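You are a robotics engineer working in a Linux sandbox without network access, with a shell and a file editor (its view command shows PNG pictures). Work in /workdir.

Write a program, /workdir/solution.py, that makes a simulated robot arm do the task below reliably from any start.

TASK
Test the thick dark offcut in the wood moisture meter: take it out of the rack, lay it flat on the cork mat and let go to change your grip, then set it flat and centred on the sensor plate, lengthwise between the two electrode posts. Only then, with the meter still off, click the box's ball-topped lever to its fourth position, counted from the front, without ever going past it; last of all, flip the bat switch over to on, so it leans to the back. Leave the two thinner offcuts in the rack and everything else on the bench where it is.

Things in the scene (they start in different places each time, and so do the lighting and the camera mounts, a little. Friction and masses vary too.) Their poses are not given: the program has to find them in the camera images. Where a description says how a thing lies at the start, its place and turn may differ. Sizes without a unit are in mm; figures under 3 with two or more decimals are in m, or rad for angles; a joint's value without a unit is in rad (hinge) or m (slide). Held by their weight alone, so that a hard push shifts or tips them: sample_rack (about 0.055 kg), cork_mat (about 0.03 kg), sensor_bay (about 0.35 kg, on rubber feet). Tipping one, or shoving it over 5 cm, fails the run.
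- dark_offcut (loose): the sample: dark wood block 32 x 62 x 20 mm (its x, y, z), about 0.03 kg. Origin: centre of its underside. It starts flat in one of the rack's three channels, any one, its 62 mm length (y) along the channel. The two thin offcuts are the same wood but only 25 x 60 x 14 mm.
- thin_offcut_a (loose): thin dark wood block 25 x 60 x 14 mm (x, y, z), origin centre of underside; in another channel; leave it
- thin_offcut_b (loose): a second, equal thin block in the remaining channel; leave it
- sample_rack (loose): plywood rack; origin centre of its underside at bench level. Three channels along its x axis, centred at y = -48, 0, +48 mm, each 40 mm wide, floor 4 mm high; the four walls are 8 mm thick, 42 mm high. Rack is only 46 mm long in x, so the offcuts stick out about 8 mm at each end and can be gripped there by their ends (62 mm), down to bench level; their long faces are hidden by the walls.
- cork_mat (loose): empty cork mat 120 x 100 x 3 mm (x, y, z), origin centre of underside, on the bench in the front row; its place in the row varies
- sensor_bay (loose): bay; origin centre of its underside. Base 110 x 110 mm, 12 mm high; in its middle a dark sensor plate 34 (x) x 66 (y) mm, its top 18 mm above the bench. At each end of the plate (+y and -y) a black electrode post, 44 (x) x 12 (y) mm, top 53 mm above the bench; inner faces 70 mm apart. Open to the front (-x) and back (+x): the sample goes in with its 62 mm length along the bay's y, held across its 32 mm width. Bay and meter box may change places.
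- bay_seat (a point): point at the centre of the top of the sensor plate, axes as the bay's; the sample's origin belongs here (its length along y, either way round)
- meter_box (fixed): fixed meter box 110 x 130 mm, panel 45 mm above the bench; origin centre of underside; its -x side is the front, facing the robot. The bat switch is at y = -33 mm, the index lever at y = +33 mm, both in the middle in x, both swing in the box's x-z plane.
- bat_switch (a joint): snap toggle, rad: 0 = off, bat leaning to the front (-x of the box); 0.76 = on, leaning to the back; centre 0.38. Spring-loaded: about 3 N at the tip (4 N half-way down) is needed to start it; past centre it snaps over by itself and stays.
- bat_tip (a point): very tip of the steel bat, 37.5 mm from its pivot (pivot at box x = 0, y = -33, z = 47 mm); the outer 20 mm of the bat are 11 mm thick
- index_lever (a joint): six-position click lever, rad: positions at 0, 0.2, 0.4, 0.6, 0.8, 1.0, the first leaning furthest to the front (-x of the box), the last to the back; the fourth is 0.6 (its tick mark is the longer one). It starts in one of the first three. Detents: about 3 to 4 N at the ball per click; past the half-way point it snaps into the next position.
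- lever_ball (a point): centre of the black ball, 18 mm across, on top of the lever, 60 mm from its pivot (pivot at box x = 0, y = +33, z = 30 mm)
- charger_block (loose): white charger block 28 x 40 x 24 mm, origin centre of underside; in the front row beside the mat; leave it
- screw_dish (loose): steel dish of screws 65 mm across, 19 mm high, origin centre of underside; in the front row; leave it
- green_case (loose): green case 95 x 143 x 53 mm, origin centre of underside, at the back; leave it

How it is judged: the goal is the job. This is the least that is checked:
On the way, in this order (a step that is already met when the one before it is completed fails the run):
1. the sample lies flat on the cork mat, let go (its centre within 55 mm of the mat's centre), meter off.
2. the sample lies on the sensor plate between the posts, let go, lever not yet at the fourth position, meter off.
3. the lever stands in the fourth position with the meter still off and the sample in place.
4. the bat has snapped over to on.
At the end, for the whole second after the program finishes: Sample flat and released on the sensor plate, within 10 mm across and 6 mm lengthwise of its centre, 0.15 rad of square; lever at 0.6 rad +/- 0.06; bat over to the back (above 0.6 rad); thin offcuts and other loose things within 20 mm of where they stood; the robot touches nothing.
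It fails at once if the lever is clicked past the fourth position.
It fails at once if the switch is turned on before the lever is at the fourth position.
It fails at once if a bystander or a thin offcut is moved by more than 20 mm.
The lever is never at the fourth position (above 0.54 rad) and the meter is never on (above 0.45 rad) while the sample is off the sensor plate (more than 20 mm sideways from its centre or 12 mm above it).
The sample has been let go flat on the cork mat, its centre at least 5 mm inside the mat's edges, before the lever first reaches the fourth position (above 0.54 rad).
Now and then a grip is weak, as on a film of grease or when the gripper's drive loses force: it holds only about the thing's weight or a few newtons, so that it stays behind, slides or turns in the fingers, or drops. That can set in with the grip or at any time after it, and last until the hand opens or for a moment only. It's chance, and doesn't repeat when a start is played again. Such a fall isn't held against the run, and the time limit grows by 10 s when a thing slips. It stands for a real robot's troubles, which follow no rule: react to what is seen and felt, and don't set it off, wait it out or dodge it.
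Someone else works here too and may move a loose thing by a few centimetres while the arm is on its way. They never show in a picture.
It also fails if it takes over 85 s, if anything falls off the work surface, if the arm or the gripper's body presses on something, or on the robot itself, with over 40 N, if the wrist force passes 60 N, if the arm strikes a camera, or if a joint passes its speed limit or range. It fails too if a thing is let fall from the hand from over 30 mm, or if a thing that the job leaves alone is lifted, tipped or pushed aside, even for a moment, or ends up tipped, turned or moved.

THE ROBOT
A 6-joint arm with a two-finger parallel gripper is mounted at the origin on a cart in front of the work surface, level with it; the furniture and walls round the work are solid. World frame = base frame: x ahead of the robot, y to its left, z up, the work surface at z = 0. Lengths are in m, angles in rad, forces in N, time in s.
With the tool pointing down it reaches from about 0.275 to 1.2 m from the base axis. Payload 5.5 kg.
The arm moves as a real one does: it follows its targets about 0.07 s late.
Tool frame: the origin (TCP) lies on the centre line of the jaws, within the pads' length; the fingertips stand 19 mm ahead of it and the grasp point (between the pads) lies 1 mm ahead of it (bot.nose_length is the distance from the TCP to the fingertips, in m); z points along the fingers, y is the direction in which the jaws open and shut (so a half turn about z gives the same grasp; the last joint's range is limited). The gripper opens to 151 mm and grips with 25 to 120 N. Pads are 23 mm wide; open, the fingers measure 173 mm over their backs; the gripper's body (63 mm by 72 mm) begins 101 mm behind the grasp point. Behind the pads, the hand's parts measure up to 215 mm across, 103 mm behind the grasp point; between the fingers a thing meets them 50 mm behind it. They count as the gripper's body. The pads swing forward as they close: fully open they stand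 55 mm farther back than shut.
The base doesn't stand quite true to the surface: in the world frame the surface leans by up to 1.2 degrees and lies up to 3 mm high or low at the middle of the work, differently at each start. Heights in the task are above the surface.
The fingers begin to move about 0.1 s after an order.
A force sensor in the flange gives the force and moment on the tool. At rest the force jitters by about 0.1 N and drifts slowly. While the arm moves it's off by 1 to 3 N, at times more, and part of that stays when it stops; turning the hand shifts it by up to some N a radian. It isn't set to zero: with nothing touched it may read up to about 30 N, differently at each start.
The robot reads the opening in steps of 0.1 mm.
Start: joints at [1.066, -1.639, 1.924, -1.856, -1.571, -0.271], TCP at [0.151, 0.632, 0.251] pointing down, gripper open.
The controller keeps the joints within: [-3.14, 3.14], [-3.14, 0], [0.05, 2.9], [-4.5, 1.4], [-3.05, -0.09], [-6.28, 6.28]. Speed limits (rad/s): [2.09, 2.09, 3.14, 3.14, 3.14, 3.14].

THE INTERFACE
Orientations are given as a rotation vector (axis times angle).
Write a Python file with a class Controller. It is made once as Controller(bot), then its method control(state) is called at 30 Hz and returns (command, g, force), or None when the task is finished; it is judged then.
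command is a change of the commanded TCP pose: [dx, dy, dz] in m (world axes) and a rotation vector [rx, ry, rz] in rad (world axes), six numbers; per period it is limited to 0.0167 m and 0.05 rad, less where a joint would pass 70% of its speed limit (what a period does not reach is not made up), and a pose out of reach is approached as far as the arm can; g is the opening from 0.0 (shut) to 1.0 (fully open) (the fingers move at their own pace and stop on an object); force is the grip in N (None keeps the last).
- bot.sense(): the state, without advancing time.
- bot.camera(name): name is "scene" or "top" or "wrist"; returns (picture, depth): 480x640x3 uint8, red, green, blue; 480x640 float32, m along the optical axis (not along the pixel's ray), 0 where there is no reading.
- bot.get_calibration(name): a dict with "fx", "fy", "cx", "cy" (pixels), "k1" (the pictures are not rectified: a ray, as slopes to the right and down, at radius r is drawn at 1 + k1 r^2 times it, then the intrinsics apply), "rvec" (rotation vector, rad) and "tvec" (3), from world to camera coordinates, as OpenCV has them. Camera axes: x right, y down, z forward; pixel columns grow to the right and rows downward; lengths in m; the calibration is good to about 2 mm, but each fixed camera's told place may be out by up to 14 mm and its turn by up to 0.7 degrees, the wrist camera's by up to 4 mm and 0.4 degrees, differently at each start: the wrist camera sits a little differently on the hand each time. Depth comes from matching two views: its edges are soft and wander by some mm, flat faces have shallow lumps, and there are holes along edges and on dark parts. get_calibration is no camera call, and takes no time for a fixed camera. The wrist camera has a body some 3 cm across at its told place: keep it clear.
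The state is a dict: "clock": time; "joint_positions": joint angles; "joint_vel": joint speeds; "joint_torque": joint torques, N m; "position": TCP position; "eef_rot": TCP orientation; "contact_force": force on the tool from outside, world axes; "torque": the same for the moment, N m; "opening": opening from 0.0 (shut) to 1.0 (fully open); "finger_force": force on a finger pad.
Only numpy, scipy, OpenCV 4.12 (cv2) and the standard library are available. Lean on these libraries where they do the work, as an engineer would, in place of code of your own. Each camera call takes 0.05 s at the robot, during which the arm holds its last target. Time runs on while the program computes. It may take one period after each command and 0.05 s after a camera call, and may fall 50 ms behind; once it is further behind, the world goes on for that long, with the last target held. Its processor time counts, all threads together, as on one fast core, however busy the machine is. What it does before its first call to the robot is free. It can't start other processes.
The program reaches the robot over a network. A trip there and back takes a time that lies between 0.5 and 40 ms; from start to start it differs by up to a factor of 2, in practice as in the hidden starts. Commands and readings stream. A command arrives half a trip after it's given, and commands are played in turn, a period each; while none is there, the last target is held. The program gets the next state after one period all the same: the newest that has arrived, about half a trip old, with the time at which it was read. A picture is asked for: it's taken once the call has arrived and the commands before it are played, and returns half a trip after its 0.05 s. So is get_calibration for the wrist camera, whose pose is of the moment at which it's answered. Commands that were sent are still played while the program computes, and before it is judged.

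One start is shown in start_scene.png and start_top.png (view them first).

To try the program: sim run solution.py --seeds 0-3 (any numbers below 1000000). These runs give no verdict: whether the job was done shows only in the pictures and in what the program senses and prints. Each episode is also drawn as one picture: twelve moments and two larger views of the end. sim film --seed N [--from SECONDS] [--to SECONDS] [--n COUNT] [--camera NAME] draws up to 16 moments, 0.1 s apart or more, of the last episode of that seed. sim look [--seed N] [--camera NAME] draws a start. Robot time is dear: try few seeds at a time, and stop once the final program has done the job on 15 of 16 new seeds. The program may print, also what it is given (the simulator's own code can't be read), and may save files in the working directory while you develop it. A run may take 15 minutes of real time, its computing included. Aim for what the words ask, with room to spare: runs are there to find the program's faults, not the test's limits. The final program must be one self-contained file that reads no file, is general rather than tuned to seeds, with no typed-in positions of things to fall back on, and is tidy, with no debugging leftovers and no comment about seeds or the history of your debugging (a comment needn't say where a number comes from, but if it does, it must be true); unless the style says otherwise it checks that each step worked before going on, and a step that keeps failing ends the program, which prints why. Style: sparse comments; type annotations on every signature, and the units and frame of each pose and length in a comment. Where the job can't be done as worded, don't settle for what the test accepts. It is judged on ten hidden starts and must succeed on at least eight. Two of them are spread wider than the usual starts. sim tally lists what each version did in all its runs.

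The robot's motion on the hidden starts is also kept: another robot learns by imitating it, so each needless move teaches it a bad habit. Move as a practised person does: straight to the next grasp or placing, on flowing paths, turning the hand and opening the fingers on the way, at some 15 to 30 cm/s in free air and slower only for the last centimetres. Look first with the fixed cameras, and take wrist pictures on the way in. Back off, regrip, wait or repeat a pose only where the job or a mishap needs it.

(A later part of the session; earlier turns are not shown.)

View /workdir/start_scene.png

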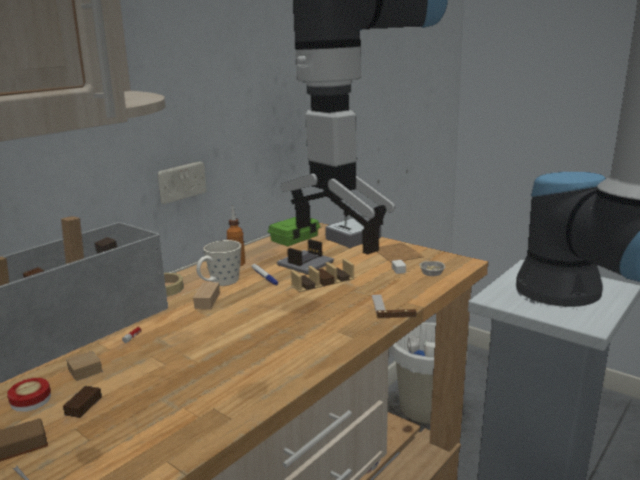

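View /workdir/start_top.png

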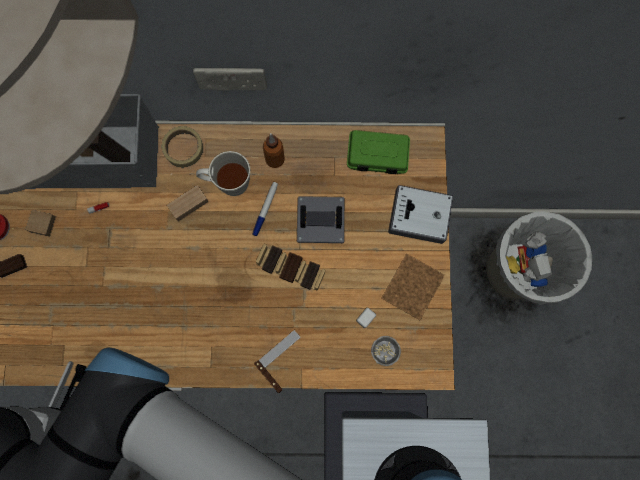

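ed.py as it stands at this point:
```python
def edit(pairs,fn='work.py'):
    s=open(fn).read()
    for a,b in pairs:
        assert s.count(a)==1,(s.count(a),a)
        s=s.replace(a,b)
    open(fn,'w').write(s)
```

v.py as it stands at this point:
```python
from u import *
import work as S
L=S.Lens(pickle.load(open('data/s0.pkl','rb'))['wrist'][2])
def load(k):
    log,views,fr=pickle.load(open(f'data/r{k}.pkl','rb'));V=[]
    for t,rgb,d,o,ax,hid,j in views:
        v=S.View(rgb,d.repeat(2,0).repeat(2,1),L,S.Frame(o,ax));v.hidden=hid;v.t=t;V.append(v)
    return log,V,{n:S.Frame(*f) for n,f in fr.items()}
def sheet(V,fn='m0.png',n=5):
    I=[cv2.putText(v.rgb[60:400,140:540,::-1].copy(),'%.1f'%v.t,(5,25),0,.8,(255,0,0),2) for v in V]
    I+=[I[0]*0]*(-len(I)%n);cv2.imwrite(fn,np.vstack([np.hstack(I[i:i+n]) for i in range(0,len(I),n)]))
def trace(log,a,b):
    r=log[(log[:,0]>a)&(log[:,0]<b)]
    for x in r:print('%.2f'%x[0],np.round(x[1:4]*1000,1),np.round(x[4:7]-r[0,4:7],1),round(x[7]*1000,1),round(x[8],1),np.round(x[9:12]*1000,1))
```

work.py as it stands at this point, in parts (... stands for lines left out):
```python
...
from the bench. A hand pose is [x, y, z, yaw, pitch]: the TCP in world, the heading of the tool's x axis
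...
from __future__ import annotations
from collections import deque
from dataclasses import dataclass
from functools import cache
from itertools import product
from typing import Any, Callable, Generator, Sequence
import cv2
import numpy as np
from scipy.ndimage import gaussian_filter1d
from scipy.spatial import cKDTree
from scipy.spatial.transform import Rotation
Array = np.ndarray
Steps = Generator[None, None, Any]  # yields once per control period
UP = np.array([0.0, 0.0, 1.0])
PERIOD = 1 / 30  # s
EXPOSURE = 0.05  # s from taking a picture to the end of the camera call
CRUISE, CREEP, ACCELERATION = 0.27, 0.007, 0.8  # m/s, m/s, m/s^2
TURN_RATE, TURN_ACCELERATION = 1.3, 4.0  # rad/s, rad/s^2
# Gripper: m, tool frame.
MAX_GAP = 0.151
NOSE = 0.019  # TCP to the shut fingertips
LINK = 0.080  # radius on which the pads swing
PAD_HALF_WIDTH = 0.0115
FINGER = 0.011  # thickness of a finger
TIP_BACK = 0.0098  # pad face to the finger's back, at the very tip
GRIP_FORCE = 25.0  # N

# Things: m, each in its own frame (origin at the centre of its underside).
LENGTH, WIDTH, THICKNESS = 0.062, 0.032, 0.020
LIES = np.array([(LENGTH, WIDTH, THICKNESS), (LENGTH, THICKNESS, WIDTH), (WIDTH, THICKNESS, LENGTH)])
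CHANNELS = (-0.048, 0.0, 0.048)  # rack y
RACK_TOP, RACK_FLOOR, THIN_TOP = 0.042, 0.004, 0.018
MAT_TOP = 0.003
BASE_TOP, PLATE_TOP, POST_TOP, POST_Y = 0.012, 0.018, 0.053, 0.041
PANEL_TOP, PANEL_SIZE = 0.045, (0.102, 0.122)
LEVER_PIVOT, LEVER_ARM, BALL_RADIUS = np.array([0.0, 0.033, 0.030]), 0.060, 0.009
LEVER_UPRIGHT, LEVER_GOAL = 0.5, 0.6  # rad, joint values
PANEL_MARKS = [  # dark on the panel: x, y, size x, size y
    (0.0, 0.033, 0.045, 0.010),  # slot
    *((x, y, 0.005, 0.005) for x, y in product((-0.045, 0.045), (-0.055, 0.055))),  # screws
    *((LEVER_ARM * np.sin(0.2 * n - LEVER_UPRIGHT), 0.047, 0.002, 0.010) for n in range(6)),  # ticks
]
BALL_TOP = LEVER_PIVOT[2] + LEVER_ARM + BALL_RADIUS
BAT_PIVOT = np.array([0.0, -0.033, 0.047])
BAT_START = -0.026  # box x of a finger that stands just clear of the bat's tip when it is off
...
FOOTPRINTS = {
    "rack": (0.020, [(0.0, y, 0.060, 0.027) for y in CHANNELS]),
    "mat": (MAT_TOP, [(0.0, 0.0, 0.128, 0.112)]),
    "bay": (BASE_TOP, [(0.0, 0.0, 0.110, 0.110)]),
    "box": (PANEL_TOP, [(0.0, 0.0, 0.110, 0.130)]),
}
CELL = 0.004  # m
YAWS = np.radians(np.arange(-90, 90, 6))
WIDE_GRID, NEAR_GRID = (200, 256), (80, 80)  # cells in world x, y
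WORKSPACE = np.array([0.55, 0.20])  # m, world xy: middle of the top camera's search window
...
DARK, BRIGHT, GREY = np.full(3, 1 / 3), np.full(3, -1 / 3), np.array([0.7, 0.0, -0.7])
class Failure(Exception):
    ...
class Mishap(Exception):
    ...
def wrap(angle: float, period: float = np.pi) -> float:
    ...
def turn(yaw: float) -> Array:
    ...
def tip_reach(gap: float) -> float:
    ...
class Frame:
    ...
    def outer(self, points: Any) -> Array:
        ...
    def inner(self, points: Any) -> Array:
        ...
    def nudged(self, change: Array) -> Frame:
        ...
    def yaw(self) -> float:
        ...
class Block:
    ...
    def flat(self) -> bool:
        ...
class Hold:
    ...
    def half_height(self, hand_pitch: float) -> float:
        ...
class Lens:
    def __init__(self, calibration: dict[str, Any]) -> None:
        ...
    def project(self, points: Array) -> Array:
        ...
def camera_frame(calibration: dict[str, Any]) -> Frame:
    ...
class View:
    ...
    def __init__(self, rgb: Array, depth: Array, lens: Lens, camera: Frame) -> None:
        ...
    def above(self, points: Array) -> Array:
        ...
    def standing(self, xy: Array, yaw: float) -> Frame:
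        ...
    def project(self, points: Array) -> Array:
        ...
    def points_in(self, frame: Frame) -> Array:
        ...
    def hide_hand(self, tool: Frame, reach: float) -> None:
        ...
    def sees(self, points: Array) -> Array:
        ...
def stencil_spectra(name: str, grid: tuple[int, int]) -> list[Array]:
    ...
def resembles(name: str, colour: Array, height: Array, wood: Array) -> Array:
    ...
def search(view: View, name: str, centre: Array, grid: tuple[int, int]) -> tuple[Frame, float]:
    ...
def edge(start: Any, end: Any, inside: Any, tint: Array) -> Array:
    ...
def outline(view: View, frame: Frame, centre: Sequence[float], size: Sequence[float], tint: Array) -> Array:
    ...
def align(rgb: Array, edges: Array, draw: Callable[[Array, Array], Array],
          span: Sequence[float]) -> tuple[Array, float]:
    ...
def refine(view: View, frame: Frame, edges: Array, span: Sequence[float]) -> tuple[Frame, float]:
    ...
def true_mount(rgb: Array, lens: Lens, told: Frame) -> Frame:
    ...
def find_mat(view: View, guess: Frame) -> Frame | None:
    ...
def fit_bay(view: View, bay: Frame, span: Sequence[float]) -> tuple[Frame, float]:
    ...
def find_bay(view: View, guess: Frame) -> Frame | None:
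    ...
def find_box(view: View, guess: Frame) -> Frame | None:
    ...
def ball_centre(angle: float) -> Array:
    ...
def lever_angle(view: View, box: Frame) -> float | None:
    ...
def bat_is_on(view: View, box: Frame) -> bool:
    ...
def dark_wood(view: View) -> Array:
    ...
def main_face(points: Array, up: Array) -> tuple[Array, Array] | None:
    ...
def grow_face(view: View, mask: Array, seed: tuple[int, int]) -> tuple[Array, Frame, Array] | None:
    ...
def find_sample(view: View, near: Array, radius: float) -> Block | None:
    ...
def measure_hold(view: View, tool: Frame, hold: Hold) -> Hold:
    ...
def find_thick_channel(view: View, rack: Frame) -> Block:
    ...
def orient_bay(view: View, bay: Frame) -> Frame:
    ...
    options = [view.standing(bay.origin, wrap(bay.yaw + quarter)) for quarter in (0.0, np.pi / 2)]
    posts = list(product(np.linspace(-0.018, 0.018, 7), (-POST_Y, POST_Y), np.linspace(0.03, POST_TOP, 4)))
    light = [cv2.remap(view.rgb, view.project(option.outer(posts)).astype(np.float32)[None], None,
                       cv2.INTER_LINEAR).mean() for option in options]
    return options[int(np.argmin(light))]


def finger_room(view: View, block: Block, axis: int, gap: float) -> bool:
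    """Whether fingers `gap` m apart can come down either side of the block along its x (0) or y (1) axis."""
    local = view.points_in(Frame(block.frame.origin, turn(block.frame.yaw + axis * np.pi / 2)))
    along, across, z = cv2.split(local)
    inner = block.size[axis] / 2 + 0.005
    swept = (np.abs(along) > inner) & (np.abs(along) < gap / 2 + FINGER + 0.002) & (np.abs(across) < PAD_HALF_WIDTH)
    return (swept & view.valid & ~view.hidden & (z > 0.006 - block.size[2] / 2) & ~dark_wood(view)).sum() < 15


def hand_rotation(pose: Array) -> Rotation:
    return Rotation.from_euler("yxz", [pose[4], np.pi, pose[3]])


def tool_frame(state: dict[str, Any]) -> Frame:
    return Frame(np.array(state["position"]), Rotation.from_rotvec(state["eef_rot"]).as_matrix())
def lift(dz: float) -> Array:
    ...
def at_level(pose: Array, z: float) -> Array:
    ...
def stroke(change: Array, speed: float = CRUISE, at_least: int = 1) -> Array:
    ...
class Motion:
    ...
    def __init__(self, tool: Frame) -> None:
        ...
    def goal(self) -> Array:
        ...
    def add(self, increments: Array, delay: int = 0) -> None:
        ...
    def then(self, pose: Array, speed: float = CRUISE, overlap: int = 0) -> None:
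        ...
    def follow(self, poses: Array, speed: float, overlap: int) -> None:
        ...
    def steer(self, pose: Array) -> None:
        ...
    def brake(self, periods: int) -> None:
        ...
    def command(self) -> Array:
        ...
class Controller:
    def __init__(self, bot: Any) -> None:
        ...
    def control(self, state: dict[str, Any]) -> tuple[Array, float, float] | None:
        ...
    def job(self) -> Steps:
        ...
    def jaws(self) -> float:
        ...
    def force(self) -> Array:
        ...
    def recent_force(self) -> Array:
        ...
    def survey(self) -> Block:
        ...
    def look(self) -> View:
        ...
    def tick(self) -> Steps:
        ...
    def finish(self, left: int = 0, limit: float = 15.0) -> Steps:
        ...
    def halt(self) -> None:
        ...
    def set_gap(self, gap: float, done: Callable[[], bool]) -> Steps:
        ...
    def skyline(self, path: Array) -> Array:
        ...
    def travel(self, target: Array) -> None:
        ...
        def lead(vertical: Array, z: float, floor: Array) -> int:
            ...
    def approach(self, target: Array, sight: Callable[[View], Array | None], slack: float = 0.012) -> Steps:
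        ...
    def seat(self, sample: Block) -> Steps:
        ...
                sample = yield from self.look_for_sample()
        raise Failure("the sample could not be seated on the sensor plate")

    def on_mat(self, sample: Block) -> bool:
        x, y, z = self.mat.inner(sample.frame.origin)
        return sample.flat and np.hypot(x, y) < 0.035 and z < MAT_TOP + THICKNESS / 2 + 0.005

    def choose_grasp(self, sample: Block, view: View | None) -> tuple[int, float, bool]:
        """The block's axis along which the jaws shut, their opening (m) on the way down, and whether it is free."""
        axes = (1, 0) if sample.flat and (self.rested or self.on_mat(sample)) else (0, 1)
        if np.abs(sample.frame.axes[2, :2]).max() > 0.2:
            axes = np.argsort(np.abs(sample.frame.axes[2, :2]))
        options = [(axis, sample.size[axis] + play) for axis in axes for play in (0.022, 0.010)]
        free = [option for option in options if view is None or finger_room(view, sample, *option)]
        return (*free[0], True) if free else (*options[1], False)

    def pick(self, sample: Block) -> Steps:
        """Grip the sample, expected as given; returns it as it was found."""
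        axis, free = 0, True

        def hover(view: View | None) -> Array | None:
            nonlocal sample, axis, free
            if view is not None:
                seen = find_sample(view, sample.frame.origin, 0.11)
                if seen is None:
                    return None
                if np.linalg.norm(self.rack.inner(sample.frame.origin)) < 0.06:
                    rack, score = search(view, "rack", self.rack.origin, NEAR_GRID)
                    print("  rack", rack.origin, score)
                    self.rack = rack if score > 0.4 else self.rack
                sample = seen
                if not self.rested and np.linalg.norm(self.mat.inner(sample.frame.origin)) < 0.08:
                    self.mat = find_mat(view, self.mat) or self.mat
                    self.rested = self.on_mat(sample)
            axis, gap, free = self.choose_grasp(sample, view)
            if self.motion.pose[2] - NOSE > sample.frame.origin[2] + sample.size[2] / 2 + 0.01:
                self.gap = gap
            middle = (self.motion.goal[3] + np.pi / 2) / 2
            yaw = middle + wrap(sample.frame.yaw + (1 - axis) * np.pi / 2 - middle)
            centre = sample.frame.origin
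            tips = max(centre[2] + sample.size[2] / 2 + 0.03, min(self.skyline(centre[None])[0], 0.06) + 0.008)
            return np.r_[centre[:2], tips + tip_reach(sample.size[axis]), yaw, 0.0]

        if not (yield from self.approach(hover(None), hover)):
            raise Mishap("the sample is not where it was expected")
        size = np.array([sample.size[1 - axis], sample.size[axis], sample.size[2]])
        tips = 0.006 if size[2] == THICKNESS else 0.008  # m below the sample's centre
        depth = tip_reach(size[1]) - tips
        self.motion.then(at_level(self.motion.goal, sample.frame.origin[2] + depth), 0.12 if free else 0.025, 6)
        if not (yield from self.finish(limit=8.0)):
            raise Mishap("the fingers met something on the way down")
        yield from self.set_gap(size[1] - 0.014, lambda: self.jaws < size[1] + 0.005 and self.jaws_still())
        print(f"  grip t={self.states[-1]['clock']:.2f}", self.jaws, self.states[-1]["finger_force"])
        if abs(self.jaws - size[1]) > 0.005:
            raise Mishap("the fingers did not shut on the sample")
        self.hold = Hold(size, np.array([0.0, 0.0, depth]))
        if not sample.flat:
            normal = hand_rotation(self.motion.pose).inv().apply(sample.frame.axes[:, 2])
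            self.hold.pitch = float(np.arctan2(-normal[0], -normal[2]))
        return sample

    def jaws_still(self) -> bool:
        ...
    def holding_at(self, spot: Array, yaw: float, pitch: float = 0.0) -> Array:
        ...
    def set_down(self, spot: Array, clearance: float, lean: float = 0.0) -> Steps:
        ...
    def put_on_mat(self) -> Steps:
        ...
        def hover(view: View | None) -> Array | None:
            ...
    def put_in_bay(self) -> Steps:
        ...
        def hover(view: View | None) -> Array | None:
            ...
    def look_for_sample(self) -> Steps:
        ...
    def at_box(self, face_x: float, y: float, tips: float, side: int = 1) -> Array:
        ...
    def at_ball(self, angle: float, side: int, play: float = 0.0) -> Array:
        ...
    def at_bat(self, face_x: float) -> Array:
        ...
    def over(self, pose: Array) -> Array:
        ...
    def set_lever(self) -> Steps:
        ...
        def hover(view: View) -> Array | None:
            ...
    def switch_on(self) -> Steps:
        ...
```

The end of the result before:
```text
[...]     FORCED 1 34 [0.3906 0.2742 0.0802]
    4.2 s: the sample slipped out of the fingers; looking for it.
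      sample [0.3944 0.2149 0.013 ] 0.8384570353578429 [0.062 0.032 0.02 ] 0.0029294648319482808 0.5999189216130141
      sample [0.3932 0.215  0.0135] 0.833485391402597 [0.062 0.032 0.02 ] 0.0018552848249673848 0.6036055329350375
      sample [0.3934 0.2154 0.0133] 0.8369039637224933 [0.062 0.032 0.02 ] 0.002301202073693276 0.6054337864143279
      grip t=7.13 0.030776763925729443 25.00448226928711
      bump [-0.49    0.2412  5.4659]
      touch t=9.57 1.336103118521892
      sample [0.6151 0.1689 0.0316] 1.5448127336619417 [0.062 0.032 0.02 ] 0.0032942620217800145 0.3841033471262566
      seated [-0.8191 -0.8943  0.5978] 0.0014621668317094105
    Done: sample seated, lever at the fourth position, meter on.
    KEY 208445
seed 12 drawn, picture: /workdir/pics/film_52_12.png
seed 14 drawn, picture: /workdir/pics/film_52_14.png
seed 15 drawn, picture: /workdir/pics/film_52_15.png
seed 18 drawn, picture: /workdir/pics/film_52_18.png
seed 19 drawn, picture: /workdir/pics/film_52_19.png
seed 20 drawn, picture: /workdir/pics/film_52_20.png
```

```bash
cd /workdir; sed -n '/^seed 15: /,/^seed 18/p' o2.txt | tail -n +10| cut -c1-170; sim film --seed 15 --from 6 --to 9.6 --n 12 --camera wrist
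```

View /workdir/pics/film_52_15.png

```text
    look t=1.97 [0.4136 0.4189 0.0686] 1.67
        blob [0.4116 0.4188 0.0231] [0.0603 0.0312] 0.0245 [0.0016 0.0344 0.1377] [-0.0004 -0.0082  1.    ]
      sample [0.4115 0.4189 0.0131] 0.059734795350578906 [0.062 0.032 0.02 ] 0.001610097393393517 0.3787730062590246
      rack [ 0.414   0.364  -0.0019] 0.47596484422683716
      grip t=2.87 0.061281167108753316 26.961657106876373
    FORCED 1 36 [0.4149 0.2732 0.0787]
    4.3 s: the sample slipped out of the fingers; looking for it.
    look t=5.08 [0.4178 0.091  0.1603] 1.57
        blob [0.4869 0.1797 0.015 ] [0.0622 0.0304] 0.0201 [0.0017 0.0463 0.1513] [ 0.0006 -0.0082  1.    ]
      sample [0.4875 0.1795 0.005 ] -0.38130876729489227 [0.062 0.032 0.02 ] 0.0016975363940000543 0.7104315698032065
    look t=5.70 [0.468  0.1549 0.0857] 1.3
        blob [0.4899 0.1851 0.0143] [0.0592 0.026 ] 0.0204 [0.0073 0.0423 0.1446] [ 0.0021 -0.0099  0.9999]
      sample [0.4909 0.1872 0.0043] -0.4111464730571299 [0.062 0.032 0.02 ] 0.007338781759142876 0.43526265782757045
    look t=7.28 [0.4908 0.187  0.0614] 2.7
        blob [0.4867 0.1816 0.0159] [0.0614 0.0309] 0.0202 [0.0014 0.0464 0.1509] [-0.0076 -0.0085  0.9999]
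      sample [0.4878 0.1815 0.0059] -0.3815346268239992 [0.062 0.032 0.02 ] 0.0014101089090108876 0.6809959139768446
    look t=8.80 [0.4878 0.1816 0.0581] 1.22
        blob [0.4868 0.1821 0.016 ] [0.0608 0.032 ] 0.0204 [0.0006 0.0475 0.1513] [ 0.0017 -0.0106  0.9999]
      sample [0.4862 0.1812 0.006 ] -0.39940014137978785 [0.062 0.032 0.02 ] 0.0006179836690425877 0.6949046484717684
seed 18: ran (20.7 s)
picture: /workdir/pics/part_0_15.png
```

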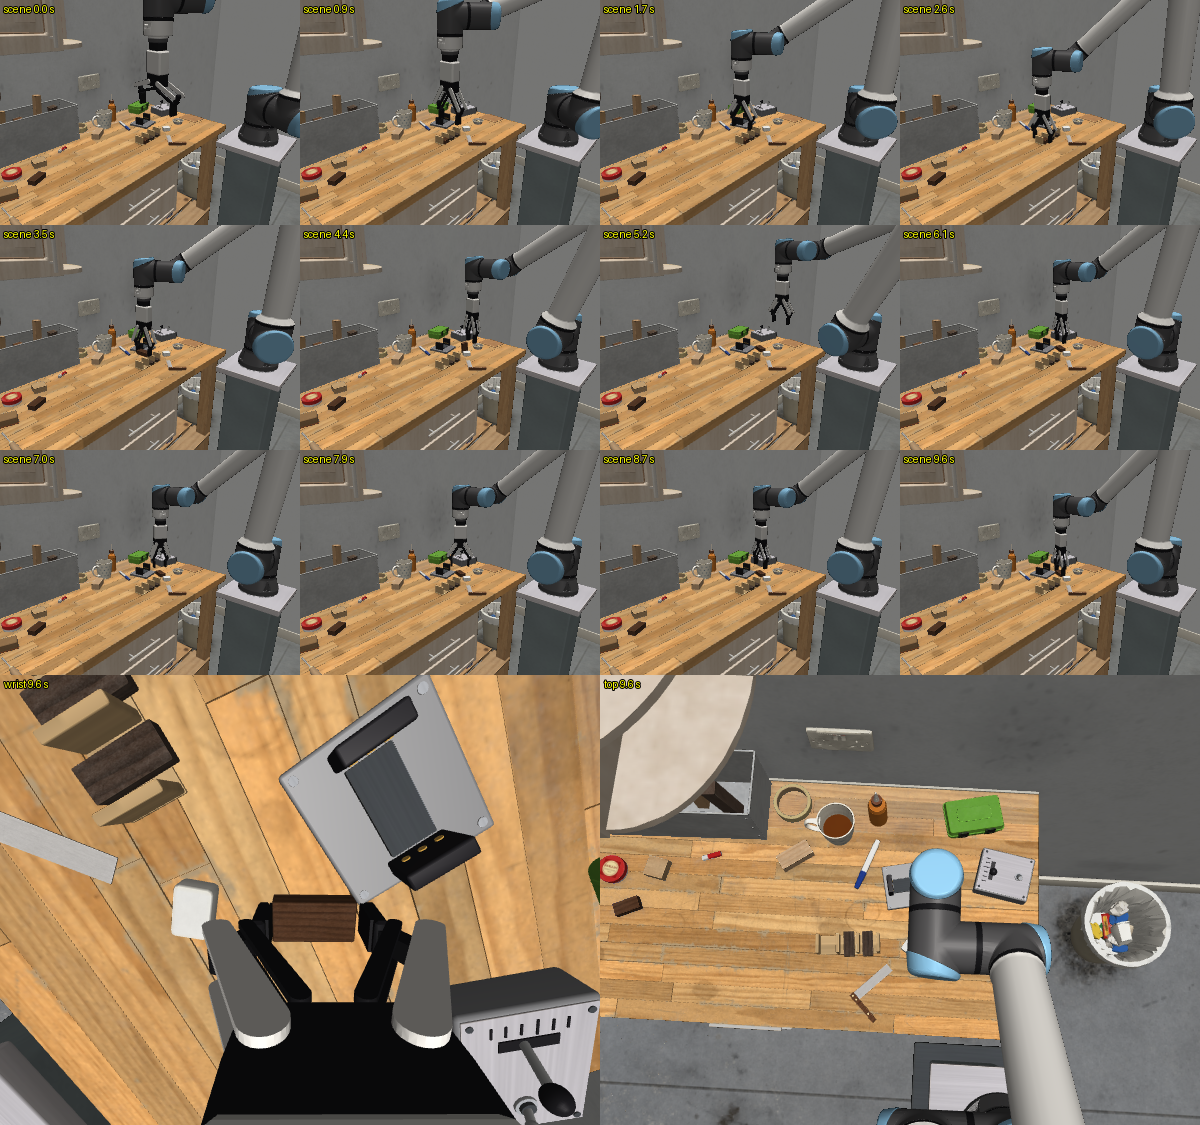

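```bash
cd /workdir; python3 - <<'E'
from ed import edit
s=open('work.py').read()
a=s.index("def finger_room");b=s.index("def hand_rotation")
s=s[:a]+'''def in_the_way(view: View, block: Block, axis: int, gap: float) -> int:
    """How many points lie where fingers `gap` m apart come down, either side of the block's x (0) or y (1) axis."""
    local = view.points_in(Frame(block.frame.origin, turn(block.frame.yaw + axis * np.pi / 2)))
    along, across, z = np.abs(local[..., 0]), np.abs(local[..., 1]), local[..., 2]
    own = along < block.size[axis] / 2 + np.where(dark_wood(view), 0.012, 0.006)
    swept = (along < gap / 2 + FINGER + 0.005) & (across < PAD_HALF_WIDTH + 0.004) & (z > 0.006 - block.size[2] / 2)
    return int((swept & ~own & view.valid & ~view.hidden).sum())


'''+s[b:]
a=s.index("    def choose_grasp");b=s.index("    def pick")
s=s[:a]+'''    def choose_grasp(self, sample: Block, view: View | None, blocked: Array) -> tuple[int, float]:
        """The block's axis along which the jaws shut, and their opening (m) on the way down.

        blocked[axis, play] keeps the worst obstruction seen so far, as no one picture shows it all.
        """
        axes = (1, 0) if sample.flat and (self.rested or self.on_mat(sample)) else (0, 1)
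        if np.abs(sample.frame.axes[2, :2]).max() > 0.2:
            axes = np.argsort(np.abs(sample.frame.axes[2, :2]))
        options = list(product(axes, range(len(PLAYS))))
        if view is not None:
            for axis, n in options:
                blocked[axis, n] = max(blocked[axis, n], in_the_way(view, sample, axis, sample.size[axis] + PLAYS[n]))
        print("  blocked", blocked.ravel())
        axis, n = min(options, key=lambda option: max(blocked[option], 6))
        return axis, sample.size[axis] + PLAYS[n]

'''+s[b:]
open('work.py','w').write(s)
edit([("GRIP_FORCE =","PLAYS = (0.022, 0.010)  # how much wider than the sample the jaws come down: usual, and in a tight spot\nGRIP_FORCE ="),
("axis, free = 0, True","axis, blocked = 0, np.zeros((2, len(PLAYS)))"),
("nonlocal sample, axis, free","nonlocal sample, axis"),
("axis, gap, free = self.choose_grasp(sample, view)","axis, gap = self.choose_grasp(sample, view, blocked)"),
('''        self.motion.then(at_level(self.motion.goal, sample.frame.origin[2] + depth), 0.12 if free else 0.025, 6)
''','''        speed = 0.12 if sample.flat and blocked[axis, 0] <= 6 else 0.02
        self.motion.then(at_level(self.motion.goal, sample.frame.origin[2] + depth), speed, 6)
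'''),
])
E
cat > t6.py <<'E'
from v import *
import io,contextlib,os
for f in sorted(glob.glob('data/r*.pkl'),key=os.path.getmtime):
    log,V,F=load(f[6:-4]);out=[]
    for v in V:
        r=log[np.argmin(abs(log[:,0]-v.t))]
        if r[8]>3 or r[7]<.04:continue
        with contextlib.redirect_stdout(io.StringIO()):b=S.find_sample(v,r[1:4],.08)
        if b:out.append('%.0f:%s'%(v.t,[S.in_the_way(v,b,a,b.size[a]+p) for a in(0,1) for p in S.PLAYS]))
    print(f[6:-4],*out)
E
python3 t6.py
```

```text
97767 2:[1, 1, 357, 347] 2:[0, 0, 391, 374] 9:[0, 0, 0, 0] 11:[0, 0, 5, 4] 14:[346, 344, 1, 1]
27630 1:[0, 0, 283, 207] 2:[1, 1, 373, 270] 9:[0, 0, 1, 1] 10:[0, 0, 4, 3] 14:[222, 220, 0, 0]
42465 2:[1, 1, 141, 126] 2:[0, 0, 187, 166] 7:[2, 2, 0, 0] 9:[0, 0, 0, 0] 9:[3, 3, 3, 0] 13:[313, 313, 3, 3]
88482 2:[2, 2, 247, 190] 2:[3, 1, 328, 238] 7:[1, 1, 0, 0] 9:[2, 2, 0, 0] 9:[0, 0, 10, 6] 13:[326, 326, 6, 6]
220855 2:[0, 0, 297, 208] 2:[2, 0, 376, 250] 7:[1, 1, 0, 0] 9:[0, 0, 0, 0] 9:[0, 0, 8, 6] 14:[333, 333, 0, 0]
7317 2:[5, 5, 308, 293] 2:[0, 0, 305, 284] 8:[0, 0, 0, 0] 9:[2, 2, 0, 0] 10:[0, 0, 3, 0] 14:[330, 327, 0, 0]
52429 2:[0, 0, 199, 138] 2:[3, 1, 269, 178] 7:[1, 1, 0, 0] 9:[0, 0, 0, 0] 9:[1, 1, 4, 1] 14:[334, 333, 0, 0]
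97314 2:[2, 2, 254, 222] 2:[3, 2, 308, 267] 7:[1, 1, 0, 0] 9:[0, 0, 0, 0] 9:[0, 0, 2, 0] 13:[325, 323, 0, 0]
63259 2:[1, 1, 274, 258] 2:[5, 0, 335, 317] 8:[0, 0, 0, 0] 13:[340, 337, 0, 0]
4049 2:[1, 1, 230, 200] 2:[2, 2, 238, 199] 8:[1, 1, 0, 0] 12:[314, 312, 2, 1]
146335 2:[0, 0, 231, 191] 2:[3, 2, 319, 244] 8:[0, 0, 1, 0] 12:[317, 314, 1, 1]
97289 2:[1, 0, 337, 271] 2:[1, 1, 446, 343] 7:[7, 7, 0, 0] 11:[335, 333, 3, 3]
42292 2:[8, 7, 181, 166] 2:[5, 0, 196, 173] 5:[3, 3, 0, 0] 6:[4, 4, 6, 6] 6:[6, 2, 9, 9]
107642 2:[0, 0, 287, 210] 2:[3, 1, 356, 251] 8:[0, 0, 0, 0] 10:[0, 0, 1, 1] 10:[0, 0, 0, 0] 11:[1, 1, 1, 1] 14:[324, 324, 0, 0]
47825 2:[0, 0, 427, 352] 2:[3, 3, 499, 403] 8:[0, 0, 0, 0] 12:[0, 0, 53, 28] 12:[0, 0, 67, 45] 14:[3, 1, 78, 53] 18:[1, 1, 0, 0] 22:[344, 342, 1, 1]
244802 2:[2, 1, 483, 398] 3:[2, 1, 512, 415] 5:[0, 0, 0, 0] 6:[0, 0, 0, 0] 8:[0, 0, 5, 4] 12:[330, 330, 2, 2]
77549 1:[8, 8, 248, 183] 2:[9, 5, 362, 256] 5:[1, 1, 0, 0] 6:[0, 0, 3, 3] 11:[300, 298, 3, 3]
120961 1:[4, 1, 137, 116] 2:[5, 3, 216, 178] 8:[0, 0, 0, 0] 11:[52, 14, 0, 0] 12:[57, 14, 0, 0] 12:[67, 17, 5, 2] 16:[325, 322, 1, 1]
104333 2:[2, 2, 303, 237] 2:[3, 3, 414, 326] 8:[3, 3, 0, 0] 10:[0, 0, 0, 0] 11:[0, 0, 0, 0] 11:[3, 3, 6, 4] 15:[310, 306, 0, 0]
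208445 2:[0, 0, 244, 204] 2:[0, 0, 291, 242] 5:[8, 8, 0, 0] 6:[3, 3, 0, 0] 6:[1, 1, 2, 0] 10:[335, 335, 3, 3]
79658 1:[4, 4, 236, 171] 2:[0, 0, 354, 258] 7:[0, 0, 0, 0] 9:[0, 0, 129, 78] 10:[4, 3, 155, 95] 12:[1, 0, 182, 124] 16:[1, 1, 0, 0] 20:[338, 338, 1, 0]
```

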